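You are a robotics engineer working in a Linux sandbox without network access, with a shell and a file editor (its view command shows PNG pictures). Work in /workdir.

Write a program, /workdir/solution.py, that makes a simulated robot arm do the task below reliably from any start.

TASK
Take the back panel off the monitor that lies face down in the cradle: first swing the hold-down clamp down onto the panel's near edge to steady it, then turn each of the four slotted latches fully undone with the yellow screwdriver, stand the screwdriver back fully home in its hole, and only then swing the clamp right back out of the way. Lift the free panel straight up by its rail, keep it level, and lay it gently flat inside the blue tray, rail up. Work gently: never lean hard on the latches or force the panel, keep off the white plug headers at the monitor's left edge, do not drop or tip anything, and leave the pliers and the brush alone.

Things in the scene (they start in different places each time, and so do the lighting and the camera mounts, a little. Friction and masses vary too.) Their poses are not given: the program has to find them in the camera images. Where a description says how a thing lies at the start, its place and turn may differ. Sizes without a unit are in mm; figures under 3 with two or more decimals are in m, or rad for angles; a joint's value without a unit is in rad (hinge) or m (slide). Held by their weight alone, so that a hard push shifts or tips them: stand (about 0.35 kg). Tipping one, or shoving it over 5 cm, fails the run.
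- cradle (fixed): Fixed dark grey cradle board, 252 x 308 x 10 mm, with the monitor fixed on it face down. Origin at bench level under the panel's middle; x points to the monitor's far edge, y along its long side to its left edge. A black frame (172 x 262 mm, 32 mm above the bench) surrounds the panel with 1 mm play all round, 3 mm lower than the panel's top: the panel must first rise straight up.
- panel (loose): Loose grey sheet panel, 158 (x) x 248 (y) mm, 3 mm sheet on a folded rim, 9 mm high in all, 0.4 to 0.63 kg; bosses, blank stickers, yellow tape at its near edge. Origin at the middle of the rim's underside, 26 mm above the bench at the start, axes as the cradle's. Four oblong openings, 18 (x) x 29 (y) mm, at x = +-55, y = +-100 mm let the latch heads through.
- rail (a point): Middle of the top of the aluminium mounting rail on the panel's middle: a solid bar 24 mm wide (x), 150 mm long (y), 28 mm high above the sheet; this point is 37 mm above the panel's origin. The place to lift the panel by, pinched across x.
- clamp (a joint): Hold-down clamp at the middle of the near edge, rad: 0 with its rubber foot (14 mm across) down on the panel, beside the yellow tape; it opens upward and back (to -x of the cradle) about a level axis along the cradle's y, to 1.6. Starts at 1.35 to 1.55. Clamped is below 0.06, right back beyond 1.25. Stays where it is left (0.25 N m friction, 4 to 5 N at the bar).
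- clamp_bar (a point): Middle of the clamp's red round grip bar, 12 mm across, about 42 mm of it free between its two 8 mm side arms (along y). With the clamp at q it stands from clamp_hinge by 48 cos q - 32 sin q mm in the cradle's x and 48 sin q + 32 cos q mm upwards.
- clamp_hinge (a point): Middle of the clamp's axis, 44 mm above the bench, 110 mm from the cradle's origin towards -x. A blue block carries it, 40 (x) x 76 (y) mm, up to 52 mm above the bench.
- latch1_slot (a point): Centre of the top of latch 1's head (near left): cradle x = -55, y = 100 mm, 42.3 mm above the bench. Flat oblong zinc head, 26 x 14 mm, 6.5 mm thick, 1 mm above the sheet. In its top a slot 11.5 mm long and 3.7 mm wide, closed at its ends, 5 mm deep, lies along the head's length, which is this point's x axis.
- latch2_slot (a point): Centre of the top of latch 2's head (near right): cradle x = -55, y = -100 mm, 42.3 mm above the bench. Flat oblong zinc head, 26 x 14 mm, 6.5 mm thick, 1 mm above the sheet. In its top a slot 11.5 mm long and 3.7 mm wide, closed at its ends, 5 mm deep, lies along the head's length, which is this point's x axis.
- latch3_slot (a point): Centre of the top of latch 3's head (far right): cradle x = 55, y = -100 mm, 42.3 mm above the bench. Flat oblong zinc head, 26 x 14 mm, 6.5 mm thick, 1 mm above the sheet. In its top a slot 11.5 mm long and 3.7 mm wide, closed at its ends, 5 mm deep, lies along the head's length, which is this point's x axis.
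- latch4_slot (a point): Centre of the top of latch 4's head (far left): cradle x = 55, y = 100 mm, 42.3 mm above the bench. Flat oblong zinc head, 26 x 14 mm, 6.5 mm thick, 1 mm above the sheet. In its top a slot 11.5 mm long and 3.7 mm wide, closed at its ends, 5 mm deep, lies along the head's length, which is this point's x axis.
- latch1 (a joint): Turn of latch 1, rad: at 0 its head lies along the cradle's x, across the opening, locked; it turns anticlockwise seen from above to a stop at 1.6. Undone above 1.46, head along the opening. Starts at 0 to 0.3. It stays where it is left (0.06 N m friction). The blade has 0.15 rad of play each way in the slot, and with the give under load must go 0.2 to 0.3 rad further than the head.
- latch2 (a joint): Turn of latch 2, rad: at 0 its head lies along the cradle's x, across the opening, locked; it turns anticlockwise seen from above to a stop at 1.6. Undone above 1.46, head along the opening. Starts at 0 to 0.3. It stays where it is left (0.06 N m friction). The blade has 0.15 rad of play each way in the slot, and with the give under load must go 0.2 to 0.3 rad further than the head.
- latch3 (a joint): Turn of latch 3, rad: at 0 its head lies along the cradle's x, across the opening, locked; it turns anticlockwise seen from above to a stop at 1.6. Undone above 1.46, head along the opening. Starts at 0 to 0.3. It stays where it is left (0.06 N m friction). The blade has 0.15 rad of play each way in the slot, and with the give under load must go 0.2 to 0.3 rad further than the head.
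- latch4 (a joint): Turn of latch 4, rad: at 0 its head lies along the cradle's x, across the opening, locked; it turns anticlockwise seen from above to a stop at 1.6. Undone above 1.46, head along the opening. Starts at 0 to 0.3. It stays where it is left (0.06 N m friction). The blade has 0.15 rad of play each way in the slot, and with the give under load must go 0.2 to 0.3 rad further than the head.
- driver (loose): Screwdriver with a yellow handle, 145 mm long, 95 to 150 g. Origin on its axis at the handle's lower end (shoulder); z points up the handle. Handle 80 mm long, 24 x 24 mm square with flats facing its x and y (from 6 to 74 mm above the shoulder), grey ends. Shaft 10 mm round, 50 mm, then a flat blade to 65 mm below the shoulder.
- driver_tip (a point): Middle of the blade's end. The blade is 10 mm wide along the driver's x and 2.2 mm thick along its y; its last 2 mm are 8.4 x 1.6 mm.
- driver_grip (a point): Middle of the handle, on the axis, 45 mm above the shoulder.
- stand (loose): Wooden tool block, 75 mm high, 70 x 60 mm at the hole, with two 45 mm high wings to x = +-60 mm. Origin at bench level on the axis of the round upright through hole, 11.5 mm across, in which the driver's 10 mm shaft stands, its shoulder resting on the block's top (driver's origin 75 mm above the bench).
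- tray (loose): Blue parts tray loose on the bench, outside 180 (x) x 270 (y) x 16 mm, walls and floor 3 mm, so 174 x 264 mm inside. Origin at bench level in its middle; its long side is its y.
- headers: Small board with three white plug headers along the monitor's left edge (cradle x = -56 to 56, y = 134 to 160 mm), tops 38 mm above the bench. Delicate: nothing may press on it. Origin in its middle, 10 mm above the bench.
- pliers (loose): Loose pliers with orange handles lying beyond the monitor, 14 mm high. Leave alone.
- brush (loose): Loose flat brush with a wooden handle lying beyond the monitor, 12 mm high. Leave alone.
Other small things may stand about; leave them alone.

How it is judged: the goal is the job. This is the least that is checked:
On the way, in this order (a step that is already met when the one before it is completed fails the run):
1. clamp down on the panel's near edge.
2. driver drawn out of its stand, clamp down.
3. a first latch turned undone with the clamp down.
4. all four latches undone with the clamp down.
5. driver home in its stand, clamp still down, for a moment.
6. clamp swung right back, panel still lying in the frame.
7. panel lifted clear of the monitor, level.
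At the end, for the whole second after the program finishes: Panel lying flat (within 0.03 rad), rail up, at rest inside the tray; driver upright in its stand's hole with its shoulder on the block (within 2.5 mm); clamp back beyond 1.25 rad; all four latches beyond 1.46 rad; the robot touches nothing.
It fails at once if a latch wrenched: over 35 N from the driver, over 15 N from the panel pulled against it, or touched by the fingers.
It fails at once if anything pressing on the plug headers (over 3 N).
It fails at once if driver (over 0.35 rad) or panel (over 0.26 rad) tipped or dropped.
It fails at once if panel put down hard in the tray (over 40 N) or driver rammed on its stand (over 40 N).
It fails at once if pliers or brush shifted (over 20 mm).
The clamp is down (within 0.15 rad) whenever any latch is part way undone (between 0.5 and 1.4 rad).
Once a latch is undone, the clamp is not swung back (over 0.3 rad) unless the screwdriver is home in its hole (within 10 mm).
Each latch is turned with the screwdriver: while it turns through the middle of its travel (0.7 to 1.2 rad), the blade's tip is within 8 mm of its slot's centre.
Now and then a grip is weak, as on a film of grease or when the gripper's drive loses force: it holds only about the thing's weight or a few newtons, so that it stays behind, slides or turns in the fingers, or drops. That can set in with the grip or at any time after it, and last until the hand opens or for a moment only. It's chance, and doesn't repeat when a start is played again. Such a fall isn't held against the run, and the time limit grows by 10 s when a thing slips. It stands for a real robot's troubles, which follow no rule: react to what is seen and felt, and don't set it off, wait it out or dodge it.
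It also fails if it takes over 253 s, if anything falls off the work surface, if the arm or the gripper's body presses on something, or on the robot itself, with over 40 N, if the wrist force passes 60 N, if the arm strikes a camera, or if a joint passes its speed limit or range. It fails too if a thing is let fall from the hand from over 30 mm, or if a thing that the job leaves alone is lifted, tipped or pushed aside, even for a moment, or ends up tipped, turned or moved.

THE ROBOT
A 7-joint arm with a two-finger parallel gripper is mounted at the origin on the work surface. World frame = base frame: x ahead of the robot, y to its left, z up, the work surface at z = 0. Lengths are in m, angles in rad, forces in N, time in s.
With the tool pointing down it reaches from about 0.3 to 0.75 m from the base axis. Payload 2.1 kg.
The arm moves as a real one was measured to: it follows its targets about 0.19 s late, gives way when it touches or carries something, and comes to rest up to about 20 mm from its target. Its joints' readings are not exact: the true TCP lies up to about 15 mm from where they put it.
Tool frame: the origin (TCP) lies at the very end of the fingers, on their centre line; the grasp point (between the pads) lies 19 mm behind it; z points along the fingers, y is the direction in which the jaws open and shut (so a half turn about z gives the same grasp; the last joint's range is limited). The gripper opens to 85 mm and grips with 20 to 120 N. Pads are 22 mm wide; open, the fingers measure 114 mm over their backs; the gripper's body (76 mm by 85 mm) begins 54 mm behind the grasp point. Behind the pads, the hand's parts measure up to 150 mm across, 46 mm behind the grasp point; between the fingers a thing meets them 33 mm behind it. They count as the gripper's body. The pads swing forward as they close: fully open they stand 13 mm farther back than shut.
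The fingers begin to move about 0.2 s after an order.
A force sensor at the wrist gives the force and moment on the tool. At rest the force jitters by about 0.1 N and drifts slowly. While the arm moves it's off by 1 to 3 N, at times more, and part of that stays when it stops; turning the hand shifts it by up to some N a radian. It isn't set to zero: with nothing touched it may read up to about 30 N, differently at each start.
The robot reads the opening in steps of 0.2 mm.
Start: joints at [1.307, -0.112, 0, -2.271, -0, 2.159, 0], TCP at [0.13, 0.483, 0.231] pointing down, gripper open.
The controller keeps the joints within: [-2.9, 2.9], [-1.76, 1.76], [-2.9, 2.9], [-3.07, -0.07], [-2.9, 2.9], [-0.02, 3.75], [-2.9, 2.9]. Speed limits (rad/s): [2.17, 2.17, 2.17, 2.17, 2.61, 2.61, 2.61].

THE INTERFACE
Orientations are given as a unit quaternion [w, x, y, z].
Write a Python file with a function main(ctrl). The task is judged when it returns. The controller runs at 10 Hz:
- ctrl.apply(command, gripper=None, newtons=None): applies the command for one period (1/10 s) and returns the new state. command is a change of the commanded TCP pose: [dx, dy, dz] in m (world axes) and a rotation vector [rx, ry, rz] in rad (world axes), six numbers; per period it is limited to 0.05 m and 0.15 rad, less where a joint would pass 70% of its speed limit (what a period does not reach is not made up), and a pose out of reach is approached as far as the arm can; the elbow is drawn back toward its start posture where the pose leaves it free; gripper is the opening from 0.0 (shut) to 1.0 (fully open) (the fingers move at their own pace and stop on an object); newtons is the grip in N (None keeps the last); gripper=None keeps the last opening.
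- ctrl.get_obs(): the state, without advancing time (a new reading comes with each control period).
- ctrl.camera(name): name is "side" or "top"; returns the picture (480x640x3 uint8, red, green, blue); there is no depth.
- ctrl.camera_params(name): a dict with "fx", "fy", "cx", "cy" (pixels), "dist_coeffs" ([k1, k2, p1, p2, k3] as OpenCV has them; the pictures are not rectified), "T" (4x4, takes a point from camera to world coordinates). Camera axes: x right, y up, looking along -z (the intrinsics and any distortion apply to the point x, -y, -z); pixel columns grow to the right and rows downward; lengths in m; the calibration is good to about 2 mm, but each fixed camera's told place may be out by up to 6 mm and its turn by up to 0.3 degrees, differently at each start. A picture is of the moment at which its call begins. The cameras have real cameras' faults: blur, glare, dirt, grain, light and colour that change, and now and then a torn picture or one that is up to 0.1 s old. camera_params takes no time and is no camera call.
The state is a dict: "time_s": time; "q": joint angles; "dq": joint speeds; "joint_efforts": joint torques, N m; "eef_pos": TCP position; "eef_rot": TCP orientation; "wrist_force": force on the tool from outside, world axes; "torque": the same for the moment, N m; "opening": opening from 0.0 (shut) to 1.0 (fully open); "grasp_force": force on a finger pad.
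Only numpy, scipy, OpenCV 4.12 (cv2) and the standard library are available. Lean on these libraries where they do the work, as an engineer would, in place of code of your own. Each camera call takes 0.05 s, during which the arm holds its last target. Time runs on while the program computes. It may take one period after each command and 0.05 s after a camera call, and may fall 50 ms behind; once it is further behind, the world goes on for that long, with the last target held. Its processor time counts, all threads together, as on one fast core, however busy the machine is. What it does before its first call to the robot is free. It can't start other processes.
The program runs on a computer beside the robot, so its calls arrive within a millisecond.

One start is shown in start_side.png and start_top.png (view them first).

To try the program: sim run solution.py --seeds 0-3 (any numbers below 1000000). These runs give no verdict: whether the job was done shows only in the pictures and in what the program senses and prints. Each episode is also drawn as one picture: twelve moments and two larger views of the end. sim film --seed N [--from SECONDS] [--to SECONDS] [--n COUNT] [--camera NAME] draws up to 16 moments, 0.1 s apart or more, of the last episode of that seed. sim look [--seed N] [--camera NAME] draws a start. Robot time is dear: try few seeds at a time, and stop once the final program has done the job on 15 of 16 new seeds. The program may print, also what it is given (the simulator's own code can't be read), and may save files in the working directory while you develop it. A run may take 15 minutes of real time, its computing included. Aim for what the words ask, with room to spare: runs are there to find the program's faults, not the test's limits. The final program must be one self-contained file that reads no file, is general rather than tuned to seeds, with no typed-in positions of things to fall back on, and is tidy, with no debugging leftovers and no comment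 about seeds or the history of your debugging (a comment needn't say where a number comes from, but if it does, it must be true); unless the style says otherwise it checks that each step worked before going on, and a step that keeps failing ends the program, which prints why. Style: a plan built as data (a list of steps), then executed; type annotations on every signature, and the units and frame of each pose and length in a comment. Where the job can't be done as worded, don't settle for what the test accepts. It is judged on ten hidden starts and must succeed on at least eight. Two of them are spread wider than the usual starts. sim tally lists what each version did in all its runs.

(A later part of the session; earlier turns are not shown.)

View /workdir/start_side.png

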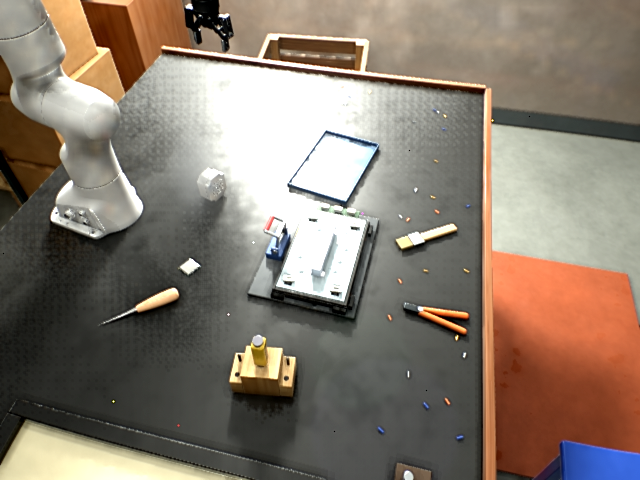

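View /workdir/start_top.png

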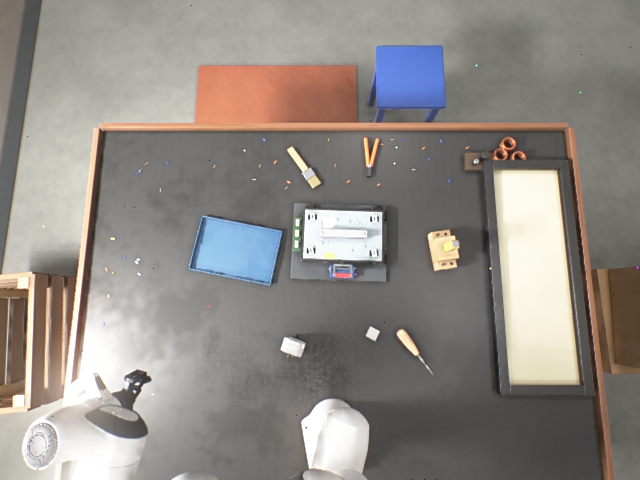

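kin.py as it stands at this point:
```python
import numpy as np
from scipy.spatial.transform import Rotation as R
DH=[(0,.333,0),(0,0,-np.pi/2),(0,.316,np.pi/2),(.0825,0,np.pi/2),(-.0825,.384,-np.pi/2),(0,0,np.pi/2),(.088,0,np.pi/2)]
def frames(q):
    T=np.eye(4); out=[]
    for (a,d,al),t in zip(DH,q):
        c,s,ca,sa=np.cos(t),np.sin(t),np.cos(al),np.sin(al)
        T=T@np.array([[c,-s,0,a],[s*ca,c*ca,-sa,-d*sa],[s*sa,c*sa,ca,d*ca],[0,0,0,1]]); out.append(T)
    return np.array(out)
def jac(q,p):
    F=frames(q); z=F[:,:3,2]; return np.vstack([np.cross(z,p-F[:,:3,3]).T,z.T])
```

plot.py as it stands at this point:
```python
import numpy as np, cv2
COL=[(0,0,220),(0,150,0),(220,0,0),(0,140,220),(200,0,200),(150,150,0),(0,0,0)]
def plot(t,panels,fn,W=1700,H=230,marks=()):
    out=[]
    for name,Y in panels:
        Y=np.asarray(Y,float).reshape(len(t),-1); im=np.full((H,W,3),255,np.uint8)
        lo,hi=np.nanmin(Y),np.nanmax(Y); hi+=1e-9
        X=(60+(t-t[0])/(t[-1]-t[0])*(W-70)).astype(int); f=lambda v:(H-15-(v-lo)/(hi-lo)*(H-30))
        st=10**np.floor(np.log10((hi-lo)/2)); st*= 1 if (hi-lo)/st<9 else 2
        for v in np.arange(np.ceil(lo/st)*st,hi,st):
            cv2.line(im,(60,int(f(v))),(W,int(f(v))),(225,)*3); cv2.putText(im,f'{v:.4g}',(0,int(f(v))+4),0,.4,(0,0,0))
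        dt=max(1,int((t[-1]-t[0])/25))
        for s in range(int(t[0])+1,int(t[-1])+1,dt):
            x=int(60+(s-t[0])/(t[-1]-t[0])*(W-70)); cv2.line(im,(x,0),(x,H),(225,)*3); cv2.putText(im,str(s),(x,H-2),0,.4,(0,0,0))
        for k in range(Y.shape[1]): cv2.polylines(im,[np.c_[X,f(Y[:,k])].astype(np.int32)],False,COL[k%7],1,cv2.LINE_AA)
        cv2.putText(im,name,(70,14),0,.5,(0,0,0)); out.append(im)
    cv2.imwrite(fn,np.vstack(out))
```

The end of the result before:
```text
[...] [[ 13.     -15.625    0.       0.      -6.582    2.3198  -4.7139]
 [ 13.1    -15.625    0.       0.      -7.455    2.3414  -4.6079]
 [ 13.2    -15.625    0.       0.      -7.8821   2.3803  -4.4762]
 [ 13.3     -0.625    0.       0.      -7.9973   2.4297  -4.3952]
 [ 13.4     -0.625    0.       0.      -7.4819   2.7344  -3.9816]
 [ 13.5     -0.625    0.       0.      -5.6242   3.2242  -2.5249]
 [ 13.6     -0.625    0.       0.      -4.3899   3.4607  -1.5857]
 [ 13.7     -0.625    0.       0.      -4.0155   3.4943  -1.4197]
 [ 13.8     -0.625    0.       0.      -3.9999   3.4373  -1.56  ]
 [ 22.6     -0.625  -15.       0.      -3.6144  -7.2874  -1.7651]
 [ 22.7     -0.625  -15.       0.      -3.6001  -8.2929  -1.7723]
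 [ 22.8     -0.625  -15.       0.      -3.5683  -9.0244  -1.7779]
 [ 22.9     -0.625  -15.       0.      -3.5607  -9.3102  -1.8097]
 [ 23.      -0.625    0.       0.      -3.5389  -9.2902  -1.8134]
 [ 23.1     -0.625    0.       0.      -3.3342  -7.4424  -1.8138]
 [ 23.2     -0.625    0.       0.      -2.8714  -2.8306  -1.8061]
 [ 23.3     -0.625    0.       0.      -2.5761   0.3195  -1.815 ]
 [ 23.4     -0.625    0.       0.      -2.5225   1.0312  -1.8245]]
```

```bash
cd /workdir; cat >> kin.py <<'E'
def fk(q):
    T=frames(q)[-1]; return T[:3,3]+.2804*T[:3,2],T[:3,:3]
Q0=np.array([1.307,-.112,0,-2.271,0,2.159,0])
def ik(qt,p,Rm,alpha):
    for it in range(4):
        x,M=fk(qt); J=jac(qt,x); Ji=np.linalg.pinv(J)
        d=Ji@np.r_[p-x,R.from_matrix(Rm@M.T).as_rotvec()]
        if it==0: d+=alpha*(np.eye(7)-Ji@J)@(Q0-qt)
        qt=qt+d
    return qt
MASS=[4.97,.647,3.23,3.59,1.226,1.667,.736+1.05]
COM=[(.0039,.0021,-.0476),(-.003,-.0287,.0035),(.0275,.039,-.0665),(-.053,.104,.027),(-.012,.041,-.038),(.06,-.014,-.0105),(.004,-.002,.125)]
def mass(q,arm=.1):
    F=frames(q); M=np.eye(7)*arm; G=np.zeros(7)
    for i in range(7):
        c=F[i,:3,:3]@COM[i]+F[i,:3,3]; J=jac(q,c); J[:,i+1:]=0
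        M+=MASS[i]*J[:3].T@J[:3]+[.02,.02,.025,.025,.025,.005,.006][i]*J[3:].T@J[3:]; G+=J[2]*MASS[i]*9.81
    return M,G
E
cat > a3.py <<'E'
import pickle,numpy as np
from kin import *
from plot import plot
np.set_printoptions(precision=4,suppress=True,linewidth=150)
L,ims=pickle.load(open('d/arm1.pkl','rb'))
g=lambda k:np.array([l[3][k] for l in L]); t=g('time_s'); c=np.array([l[1] for l in L]); cr=R.from_quat([l[2] for l in L])
q=g('q');p=g('eef_pos'); r=R.from_quat(g('eef_rot'),scalar_first=True); eff=g('joint_efforts')
def recon(al,qs):
    qt=qs.copy(); p0,R0=fk(qt); dR=R0@r[0].as_matrix().T; out=[]
    for i in range(len(t)):
        qt=ik(qt,c[i]+p0-p[0],cr[i].as_matrix()@r[0].as_matrix().T@R0,al); out.append(qt)
    return np.array(out)
for al in (.03,.035,.04,.05):
    qt=recon(al,Q0); print(al,(qt-q)[[30,45,60,90,130,200],2])
qt=recon(.035,Q0); e=(qt-q); G=np.array([mass(x)[1] for x in q]); tau=eff-G
s=slice(45,330)
plot(t[s],[(f'j{j+1} e(mrad*.05), tau, v',np.c_[e[:,j]*50,tau[:,j],np.gradient(q[:,j]).clip(-.001,.001)*300][s]) for j in range(7)],'d/p.png')
print(fk(Q0),p[0],q[0])
E
python3 a3.py
```

View /workdir/d/p.png

```text
0.03 [-0.2678 -0.4439 -0.5312 -0.5998 -0.6498 -0.6672]
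0.035 [-0.2662 -0.4412 -0.5283 -0.5968 -0.6502 -0.6674]
0.04 [-0.2647 -0.4388 -0.5259 -0.5945 -0.651  -0.6675]
0.05 [-0.2621 -0.4349 -0.5222 -0.5913 -0.6528 -0.6676]
(array([0.1303, 0.4826, 0.2314]), array([[ 0.2607,  0.9654,  0.    ],
       [ 0.9654, -0.2607, -0.    ],
       [-0.    ,  0.    , -1.    ]])) [0.1303 0.4823 0.228 ] [ 1.307  -0.1044 -0.     -2.2702 -0.      2.1593  0.    ]
```

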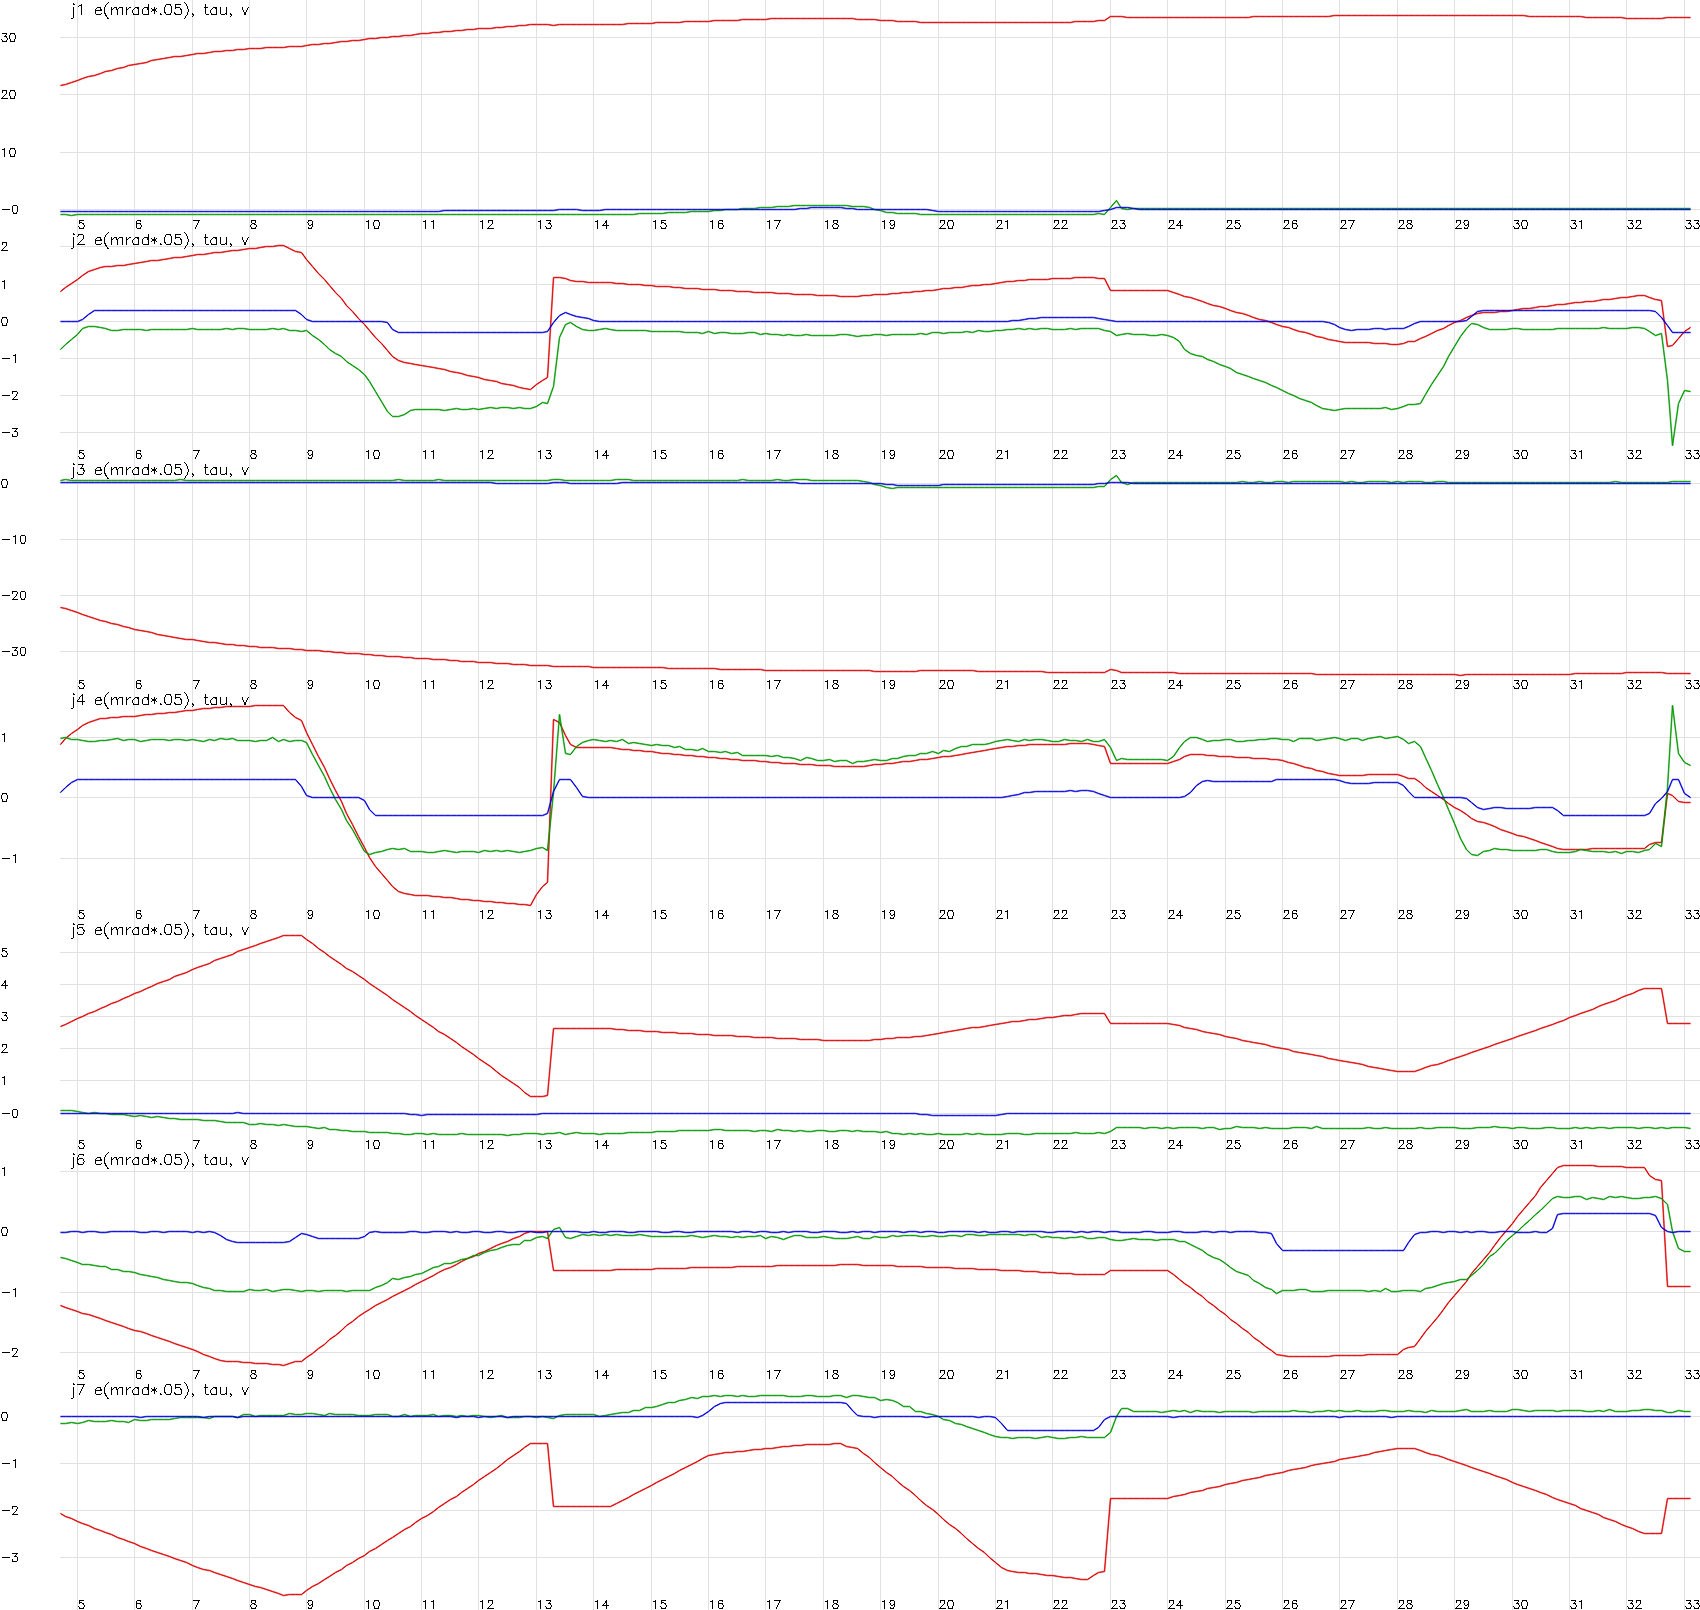

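```bash
cd /workdir; sed -i 's/@(Q0-qt)$/@((Q0-qt)*np.array([0,0,1,0,0,0,0]))/' kin.py; cat > a3.py <<'E'
import pickle,numpy as np
from kin import *
from plot import plot
np.set_printoptions(precision=4,suppress=True,linewidth=150)
L,ims=pickle.load(open('d/arm1.pkl','rb'))
g=lambda k:np.array([l[3][k] for l in L]); t=g('time_s'); c=np.array([l[1] for l in L]); cr=R.from_quat([l[2] for l in L])
q=g('q');p=g('eef_pos'); r=R.from_quat(g('eef_rot'),scalar_first=True); eff=g('joint_efforts')
def recon(al,qs):
    qt=qs.copy(); p0,R0=fk(qt); out=[]
    for i in range(len(t)):
        qt=ik(qt,c[i]+p0-p[0],cr[i].as_matrix()@r[0].as_matrix().T@R0,al); out.append(qt)
    return np.array(out)
for al in (.05,.07,.08,.1):
    qt=recon(al,Q0); print(al,(qt-q)[[30,45,60,90,130,200],2])
import sys
qt=recon(float(sys.argv[1]),Q0); G=np.array([mass(x)[1] for x in q]); tau=eff-G
ok=[i for i in range(100,330) if np.abs(c[i]-c[i-6]).max()<.0075]
for off in (0.107,.2,.2804):
  for lag in (.5,1,1.5,2):
    A=[];b=[]
    for i in ok:
        k=int(lag); e=qt[i-k]*(1-lag+k)+qt[i-k-1]*(lag-k)-q[i]; F=frames(q[i])[-1]; J=jac(q[i],F[:3,3]+off*F[:3,2])
        A.append(np.c_[J[:3].T@J[:3]@e,J[3:].T@J[3:]@e,np.diag(e),np.eye(7)]); b.append(tau[i])
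    A=np.vstack(A);b=np.hstack(b); x=np.linalg.lstsq(A,b,rcond=None)[0]; print(off,lag,np.std(A@x-b),x.round(1))
for j in range(7):
    v=np.gradient(q[:,j]); m=np.zeros(len(t),bool); m[ok]=1
    print(j,np.median(tau[m&(v>1e-4),j]),np.median(tau[m&(v<-1e-4),j]))
E
python3 a3.py 0.07
```

```text
0.05 [-0.0558 -0.0862 -0.0776 -0.0472 -0.0126 -0.0045]
0.07 [ 0.0123  0.003   0.0081  0.0108  0.0147 -0.0006]
0.08 [ 0.0425  0.0385  0.0384  0.0268  0.0202 -0.0006]
0.1 [ 0.0964  0.0952  0.0817  0.0451  0.025  -0.001 ]
0.107 0.5 0.05360399114474144 [311.9  14.9  51.2  31.6  50.8  23.8  36.1  24.    9.9   0.1   0.6   0.1  -0.5   0.   -0.1  -0.1]
0.107 1 0.04533724581476831 [349.4  16.2  49.7  30.   56.2  23.7  37.5  24.4   9.3   0.1   0.7   0.1  -0.6   0.   -0.1  -0.1]
0.107 1.5 0.04746116393997843 [391.6  17.1  47.5  28.   62.5  23.7  38.4  24.8   9.    0.    0.8   0.   -0.8   0.   -0.1  -0.1]
0.107 2 0.06332951126303205 [436.   17.5  44.1  25.6  70.2  23.8  38.7  25.5   8.9   0.    0.9   0.   -0.9   0.1  -0.2  -0.1]
0.2 0.5 0.07157036712319294 [260.3   3.5  51.6  42.   50.5  21.1  29.8  26.1  16.9   0.2   0.5   0.2  -0.4  -0.1  -0.   -0.1]
0.2 1 0.07095636713620776 [285.8   3.3  50.6  42.   55.1  21.   29.4  26.8  17.4   0.2   0.6   0.2  -0.4  -0.1  -0.   -0.1]
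0.2 1.5 0.07737181674358604 [313.4   2.8  49.1  41.8  60.4  21.1  28.1  27.6  18.3   0.1   0.6   0.2  -0.5  -0.1  -0.   -0.1]
0.2 2 0.09152433748667008 [341.1   1.7  46.8  41.3  66.6  21.3  26.2  28.5  19.5   0.1   0.7   0.1  -0.6  -0.2  -0.   -0.1]
0.2804 0.5 0.09922580577842705 [210.9  -6.5  52.2  49.   50.3  21.3  21.1  27.3  23.    0.2   0.4   0.2  -0.2  -0.2   0.   -0.2]
0.2804 1 0.10212071293622825 [227.6  -7.5  51.7  49.8  54.2  21.5  19.3  28.1  24.2   0.2   0.4   0.2  -0.3  -0.3   0.   -0.2]
0.2804 1.5 0.10965540025898747 [244.8  -8.9  50.8  50.4  58.6  21.9  16.7  29.1  25.9   0.2   0.5   0.2  -0.3  -0.3   0.   -0.2]
0.2804 2 0.12213075262046268 [261.1 -10.7  49.3  50.9  63.5  22.5  13.4  30.2  27.8   0.2   0.5   0.2  -0.4  -0.4   0.1  -0.2]
0 0.6837782888415618 -0.88687363378503
1 -0.20632376915526152 -2.3606199949439244
2 0.6721303250725994 -0.6369763432742297
3 0.9612792324289359 -0.8850627937431899
4 nan -0.6556873655508982
5 0.5722518366753284 -0.9757657408825195
6 0.4441323890793474 -0.4407234398771402
numpy/_core/fromnumeric.py:3860: RuntimeWarning: Mean of empty slice.
  return _methods._mean(a, axis=axis, dtype=dtype,
numpy/_core/_methods.py:144: RuntimeWarning: invalid value encountered in scalar divide
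  ret = ret.dtype.type(ret / rcount)
```

```bash
cd /workdir; cat > osim.py <<'E'
"""Offline stand-in of the arm, fitted to logged data (development only)."""
import numpy as np
from kin import *
KQ=np.array([40,30,50,25,35,25,10.]);DQ=np.array([4,6,5,5,3,2,1.]);KX=np.array([400]*3+[15.]*3);DX=np.array([37]*3+[2.]*3)
FR=np.array([.78,1.08,.65,.92,.65,.77,.44])
class Sim:
    def __init__(s,delay=.04,ramp=.1,fs=1,bias=(0,.9,0,-.3,0,0,0),ds=1,q0=Q0):
        s.q=q0.copy();s.v=np.zeros(7);s.qt=q0.copy();s.p,s.R=fk(q0);s.t=0;s.H=[q0.copy()]*4;s.delay,s.ramp=delay,ramp
        s.f=FR*fs;s.b=np.array(bias,float);s.lam=np.zeros(7);s.F=np.zeros(3);s.ds=ds;s.contact=None
    def get_obs(s):
        p,M=fk(s.q); return dict(time_s=s.t,q=s.q.copy(),dq=s.v.copy(),eef_pos=p,eef_rot=R.from_matrix(M).as_quat(scalar_first=True),wrist_force=s.F+np.random.randn(3)*.12,torque=np.zeros(3),opening=0.,grasp_force=0.)
    def apply(s,c,gripper=None,newtons=None):
        s.p=s.p+c[:3]; s.R=R.from_rotvec(c[3:]).as_matrix()@s.R; s.qt=ik(s.qt,s.p,s.R,.07); s.H=s.H[1:]+[s.qt]
        M,_=mass(s.q); F=frames(s.q)[-1]; J=jac(s.q,F[:3,3]+.107*F[:3,2]); K=J.T@(KX[:,None]*J)+np.diag(KQ); D=(J.T@(DX[:,None]*J)+np.diag(DQ))*s.ds
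        dt=.005; A=np.linalg.inv(M+dt*D)
        for i in range(20):
            tt=(i+.5)*dt-s.delay; qt=s.H[0].copy()
            for k in range(1,4): qt+=(s.H[k]-s.H[k-1])*np.clip((tt+.1*(3-k))/s.ramp,0,1)
            tau=K@(qt-s.q)+s.b
            v=A@(M@s.v+dt*(tau-s.lam))
            for it in range(4):
                for j in range(7):
                    n=min(max(s.lam[j]+v[j]/(A[j,j]*dt),-s.f[j]),s.f[j]); v-=A[:,j]*dt*(n-s.lam[j]); s.lam[j]=n
            s.v=v; s.q=s.q+dt*v
        s.t+=.1; return s.get_obs()
if __name__=='__main__':
    import pickle
    np.set_printoptions(precision=2,suppress=True,linewidth=150)
    L,_=pickle.load(open('d/arm1.pkl','rb')); g=lambda k:np.array([l[3][k] for l in L]); c=np.array([l[1] for l in L]); cr=R.from_quat([l[2] for l in L]); p=g('eef_pos')
    r0=R.from_quat(L[0][3]['eef_rot'],scalar_first=True)
    for d,rp in((.09,.001),(.04,.1),(.065,.05),(.06,.1),(.07,.001)):
        s=Sim(d,rp); pc=p[0];rc=r0;P=[]
        for i in range(len(L)):
            P.append(s.apply(np.r_[c[i]-pc,(cr[i]*rc.inv()).as_rotvec()])['eef_pos']); pc=c[i];rc=cr[i]
        P=np.array(P); print(d,rp,np.std((P-p)[:30],0)*1e3,np.std((P-p)[45:],0)*1e3,np.mean((P-p)[45:],0)*1e3,np.diff(P[226:232,1])*1e3,np.diff(P[323:329,2])*1e3)
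    print(np.diff(p[226:232,1])*1e3,np.diff(p[323:329,2])*1e3)
E
python3 osim.py
```

```text
0.09 0.001 [1.08 2.82 0.47] [0.18 0.37 0.17] [-1.34 -0.08  4.01] [-0.15  0.07  3.68  4.37  2.07] [-0.19  0.04  2.22  2.84  1.72]
0.04 0.1 [1.16 2.88 0.46] [0.17 0.3  0.13] [-1.36 -0.05  4.  ] [-0.16  0.09  2.98  4.46  2.43] [-0.2   0.    1.47  2.94  2.05]
0.065 0.05 [1.12 2.87 0.47] [0.17 0.31 0.15] [-1.35 -0.04  4.01] [-0.15  0.07  3.36  4.43  2.24] [-0.19  0.    1.85  2.92  1.89]
0.06 0.1 [0.29 1.18 0.42] [0.1  0.26 0.06] [-1.36 -0.05  4.01] [-0.24  0.01  2.16  4.57  2.93] [-0.28 -0.01  0.95  2.9   2.3 ]
0.07 0.001 [2.21 4.54 0.52] [0.26 0.43 0.24] [-1.34 -0.08  4.01] [-0.09  0.44  4.28  4.01  1.57] [-0.12  0.26  2.61  2.67  1.46]
[-0.29  0.02  1.85  4.61  3.15] [-0.3  -0.03  0.76  2.81  2.37]
```

```bash
cd /workdir; sed -i 's/delay=.04,ramp/delay=.065,ramp/' osim.py; cat > c1.py <<'E'
import numpy as np,sys,itertools
from osim import *
from plot import plot
from multiprocessing import Pool
class C:
    def __init__(s,ctrl,fc,eps,ki,kp,lp):
        s.c=ctrl;s.o=ctrl.get_obs();s.p=s.o['eef_pos'].copy();s.r=R.from_quat(s.o['eef_rot'],scalar_first=True)
        s.h=[(s.p,s.r)]*3;s.I=np.zeros(6);s.a=(fc,eps,ki,kp,lp);s.s=np.zeros(7)
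    def step(s,p,r):
        fc,eps,ki,kp,lp=s.a
        o=s.o;x=o['eef_pos'];xr=R.from_quat(o['eef_rot'],scalar_first=True);q=o['q']
        J=jac(q,x);Jf=jac(q,x-.1734*xr.as_matrix()[:,2]);K=Jf.T@(KX[:,None]*Jf)+np.diag(KQ);Ji=np.linalg.pinv(J)
        er=lambda a:np.r_[a[0]-x,(a[1]*xr.inv()).as_rotvec()]
        s.h=s.h[1:]+[(p,r)]  if len(s.h)>3 else s.h+[(p,r)]
        lag=er(s.h[-4])*.8+er(s.h[-3])*.2 if 0 else er(s.h[-4])*.1+er(s.h[-3])*.9
        lag=er(s.h[-4])*.9+er(s.h[-3])*.1
        v=er(s.h[-1])-er(s.h[-3])
        s.I+=ki*lag/(1+(np.linalg.norm(v[:3])/.01)**2+(np.linalg.norm(v[3:])/.1)**2)
        d=Ji@er((p,r)); s.s=np.clip(lp*s.s+d/eps,-1,1)
        off=J@np.linalg.solve(K,fc*FR*s.s)+s.I+kp*lag.clip(-.005,.005)
        pc=p+off[:3];rc=R.from_rotvec(off[3:])*r
        s.o=s.c.apply(np.r_[pc-s.p,(rc*s.r.inv()).as_rotvec()]);s.p,s.r=pc,rc
        return s.o
D=lambda a:R.from_euler('z',a)*R.from_euler('x',np.pi)
def run(a,fs=1,draw=False):
    S=Sim(fs=fs);c=C(S,*a);p,r=c.p.copy(),c.r;log=[];errs=[];mv=[]
    def go(P,Rr,T,hold,sm=True,score=False):
        nonlocal p,r
        p0,r0=p,r;d=(Rr*r0.inv()).as_rotvec();n=int(T*10)
        for i in range(1,n+1+hold):
            u=min(i/n,1);u=u*u*(3-2*u) if sm else u
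            p=p0+(np.array(P)-p0)*u;r=R.from_rotvec(d*u)*r0;o=c.step(p,r)
            xr=R.from_quat(o['eef_rot'],scalar_first=True);tip=o['eef_pos']+xr.apply([0,0,.1]);ref=p+r.apply([0,0,.1])
            log.append(np.r_[tip,ref,(r*xr.inv()).as_rotvec()])
            if score and i>2: mv.append(np.linalg.norm(tip-(.9*log[-3][3:6]+.1*log[-2][3:6])))
        errs.append(np.linalg.norm(tip-ref))
    P=np.array([.55,-.1,.17]);go(P,D(.3),3,10)
    for d,T in(((0,0,-.02),1),((.01,.005,0),2),((-.004,.01,0),2),((-.006,-.004,0),1.5),((0,0,.01),1),((.001,0,0),.3),((0,-.001,0),.3)):
        P=P+d;go(P,D(.3),T,6,False,True)
    go(P,D(2),2,6,True,True);P=P+(.05,.18,0);go(P,D(.3),2,8);P=P+(0,0,-.02);go(P,D(.3),1,6,False,True)
    L=np.array(log)
    if draw:
        e=(L[2:,:3]-.9*L[:-2,3:6]-.1*L[1:-1,3:6])*1e3; plot(np.arange(len(e))*.1,[('tip err',e.clip(-4,4)),('rot',L[2:,6:].clip(-.03,.03)*1e3),('ref',(L[2:,3:6]-[.55,-.1,.06]).clip(-.03,.03)*1e3)],'d/p.png',H=300)
    return np.mean(errs)*1e3,np.max(errs)*1e3,np.mean(mv)*1e3,np.max(mv)*1e3
def f(a): return a,np.mean([run(a,fs) for fs in(.8,1,1.25)],0)
if __name__=='__main__':
    res=Pool(4).map(f,list(itertools.product((0,.6,.8),(.001,.003),(.12,.25),(0,.3),(0,.6,1.))))
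    for a,r in sorted(res,key=lambda z:z[1][0]+z[1][2])[:15]+[z for z in res if z[0][0]==0][:12:3]:print(a,r.round(2))
    run(min(res,key=lambda z:z[1][0]+z[1][2])[0],1,True)
E
export OMP_NUM_THREADS=1 OPENBLAS_NUM_THREADS=1; time python3 c1.py
```

View /workdir/d/p.png

```text
(0.8, 0.003, 0.12, 0, 0) [0.91 2.41 1.2  3.33]
(0.8, 0.003, 0.25, 0, 0) [0.95 2.5  1.19 4.22]
(0.6, 0.003, 0.12, 0.3, 1.0) [0.95 2.42 1.3  3.58]
(0.8, 0.003, 0.12, 0.3, 0) [1.02 2.54 1.29 3.53]
(0.6, 0.003, 0.12, 0.3, 0) [1.1  3.   1.39 3.73]
(0.6, 0.003, 0.25, 0.3, 0) [1.1  3.05 1.4  5.02]
(0.8, 0.003, 0.12, 0, 1.0) [1.12 2.53 1.41 4.2 ]
(0.8, 0.001, 0.25, 0, 0) [1.18 3.01 1.42 4.91]
(0.8, 0.003, 0.12, 0, 0.6) [1.22 2.81 1.39 3.74]
(0.6, 0.003, 0.25, 0, 1.0) [1.2  2.64 1.43 4.89]
(0.8, 0.001, 0.12, 0, 0) [1.14 3.18 1.5  4.6 ]
(0.6, 0.003, 0.25, 0, 0) [1.17 2.99 1.48 5.52]
(0.6, 0.003, 0.12, 0, 1.0) [1.16 2.48 1.5  3.9 ]
(0.8, 0.003, 0.25, 0, 0.6) [1.13 3.2  1.57 4.97]
(0.8, 0.001, 0.25, 0, 0.6) [1.21 2.71 1.51 5.07]
(0, 0.001, 0.12, 0, 0) [2.48 5.1  2.66 7.5 ]
(0, 0.001, 0.12, 0.3, 0) [2.15 4.35 2.47 7.41]
(0, 0.001, 0.25, 0, 0) [1.92 3.25 2.21 6.11]
(0, 0.001, 0.25, 0.3, 0) [1.51 3.33 2.02 6.32]

real	1m46.072s
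user	6m17.142s
sys	0m0.243s
```

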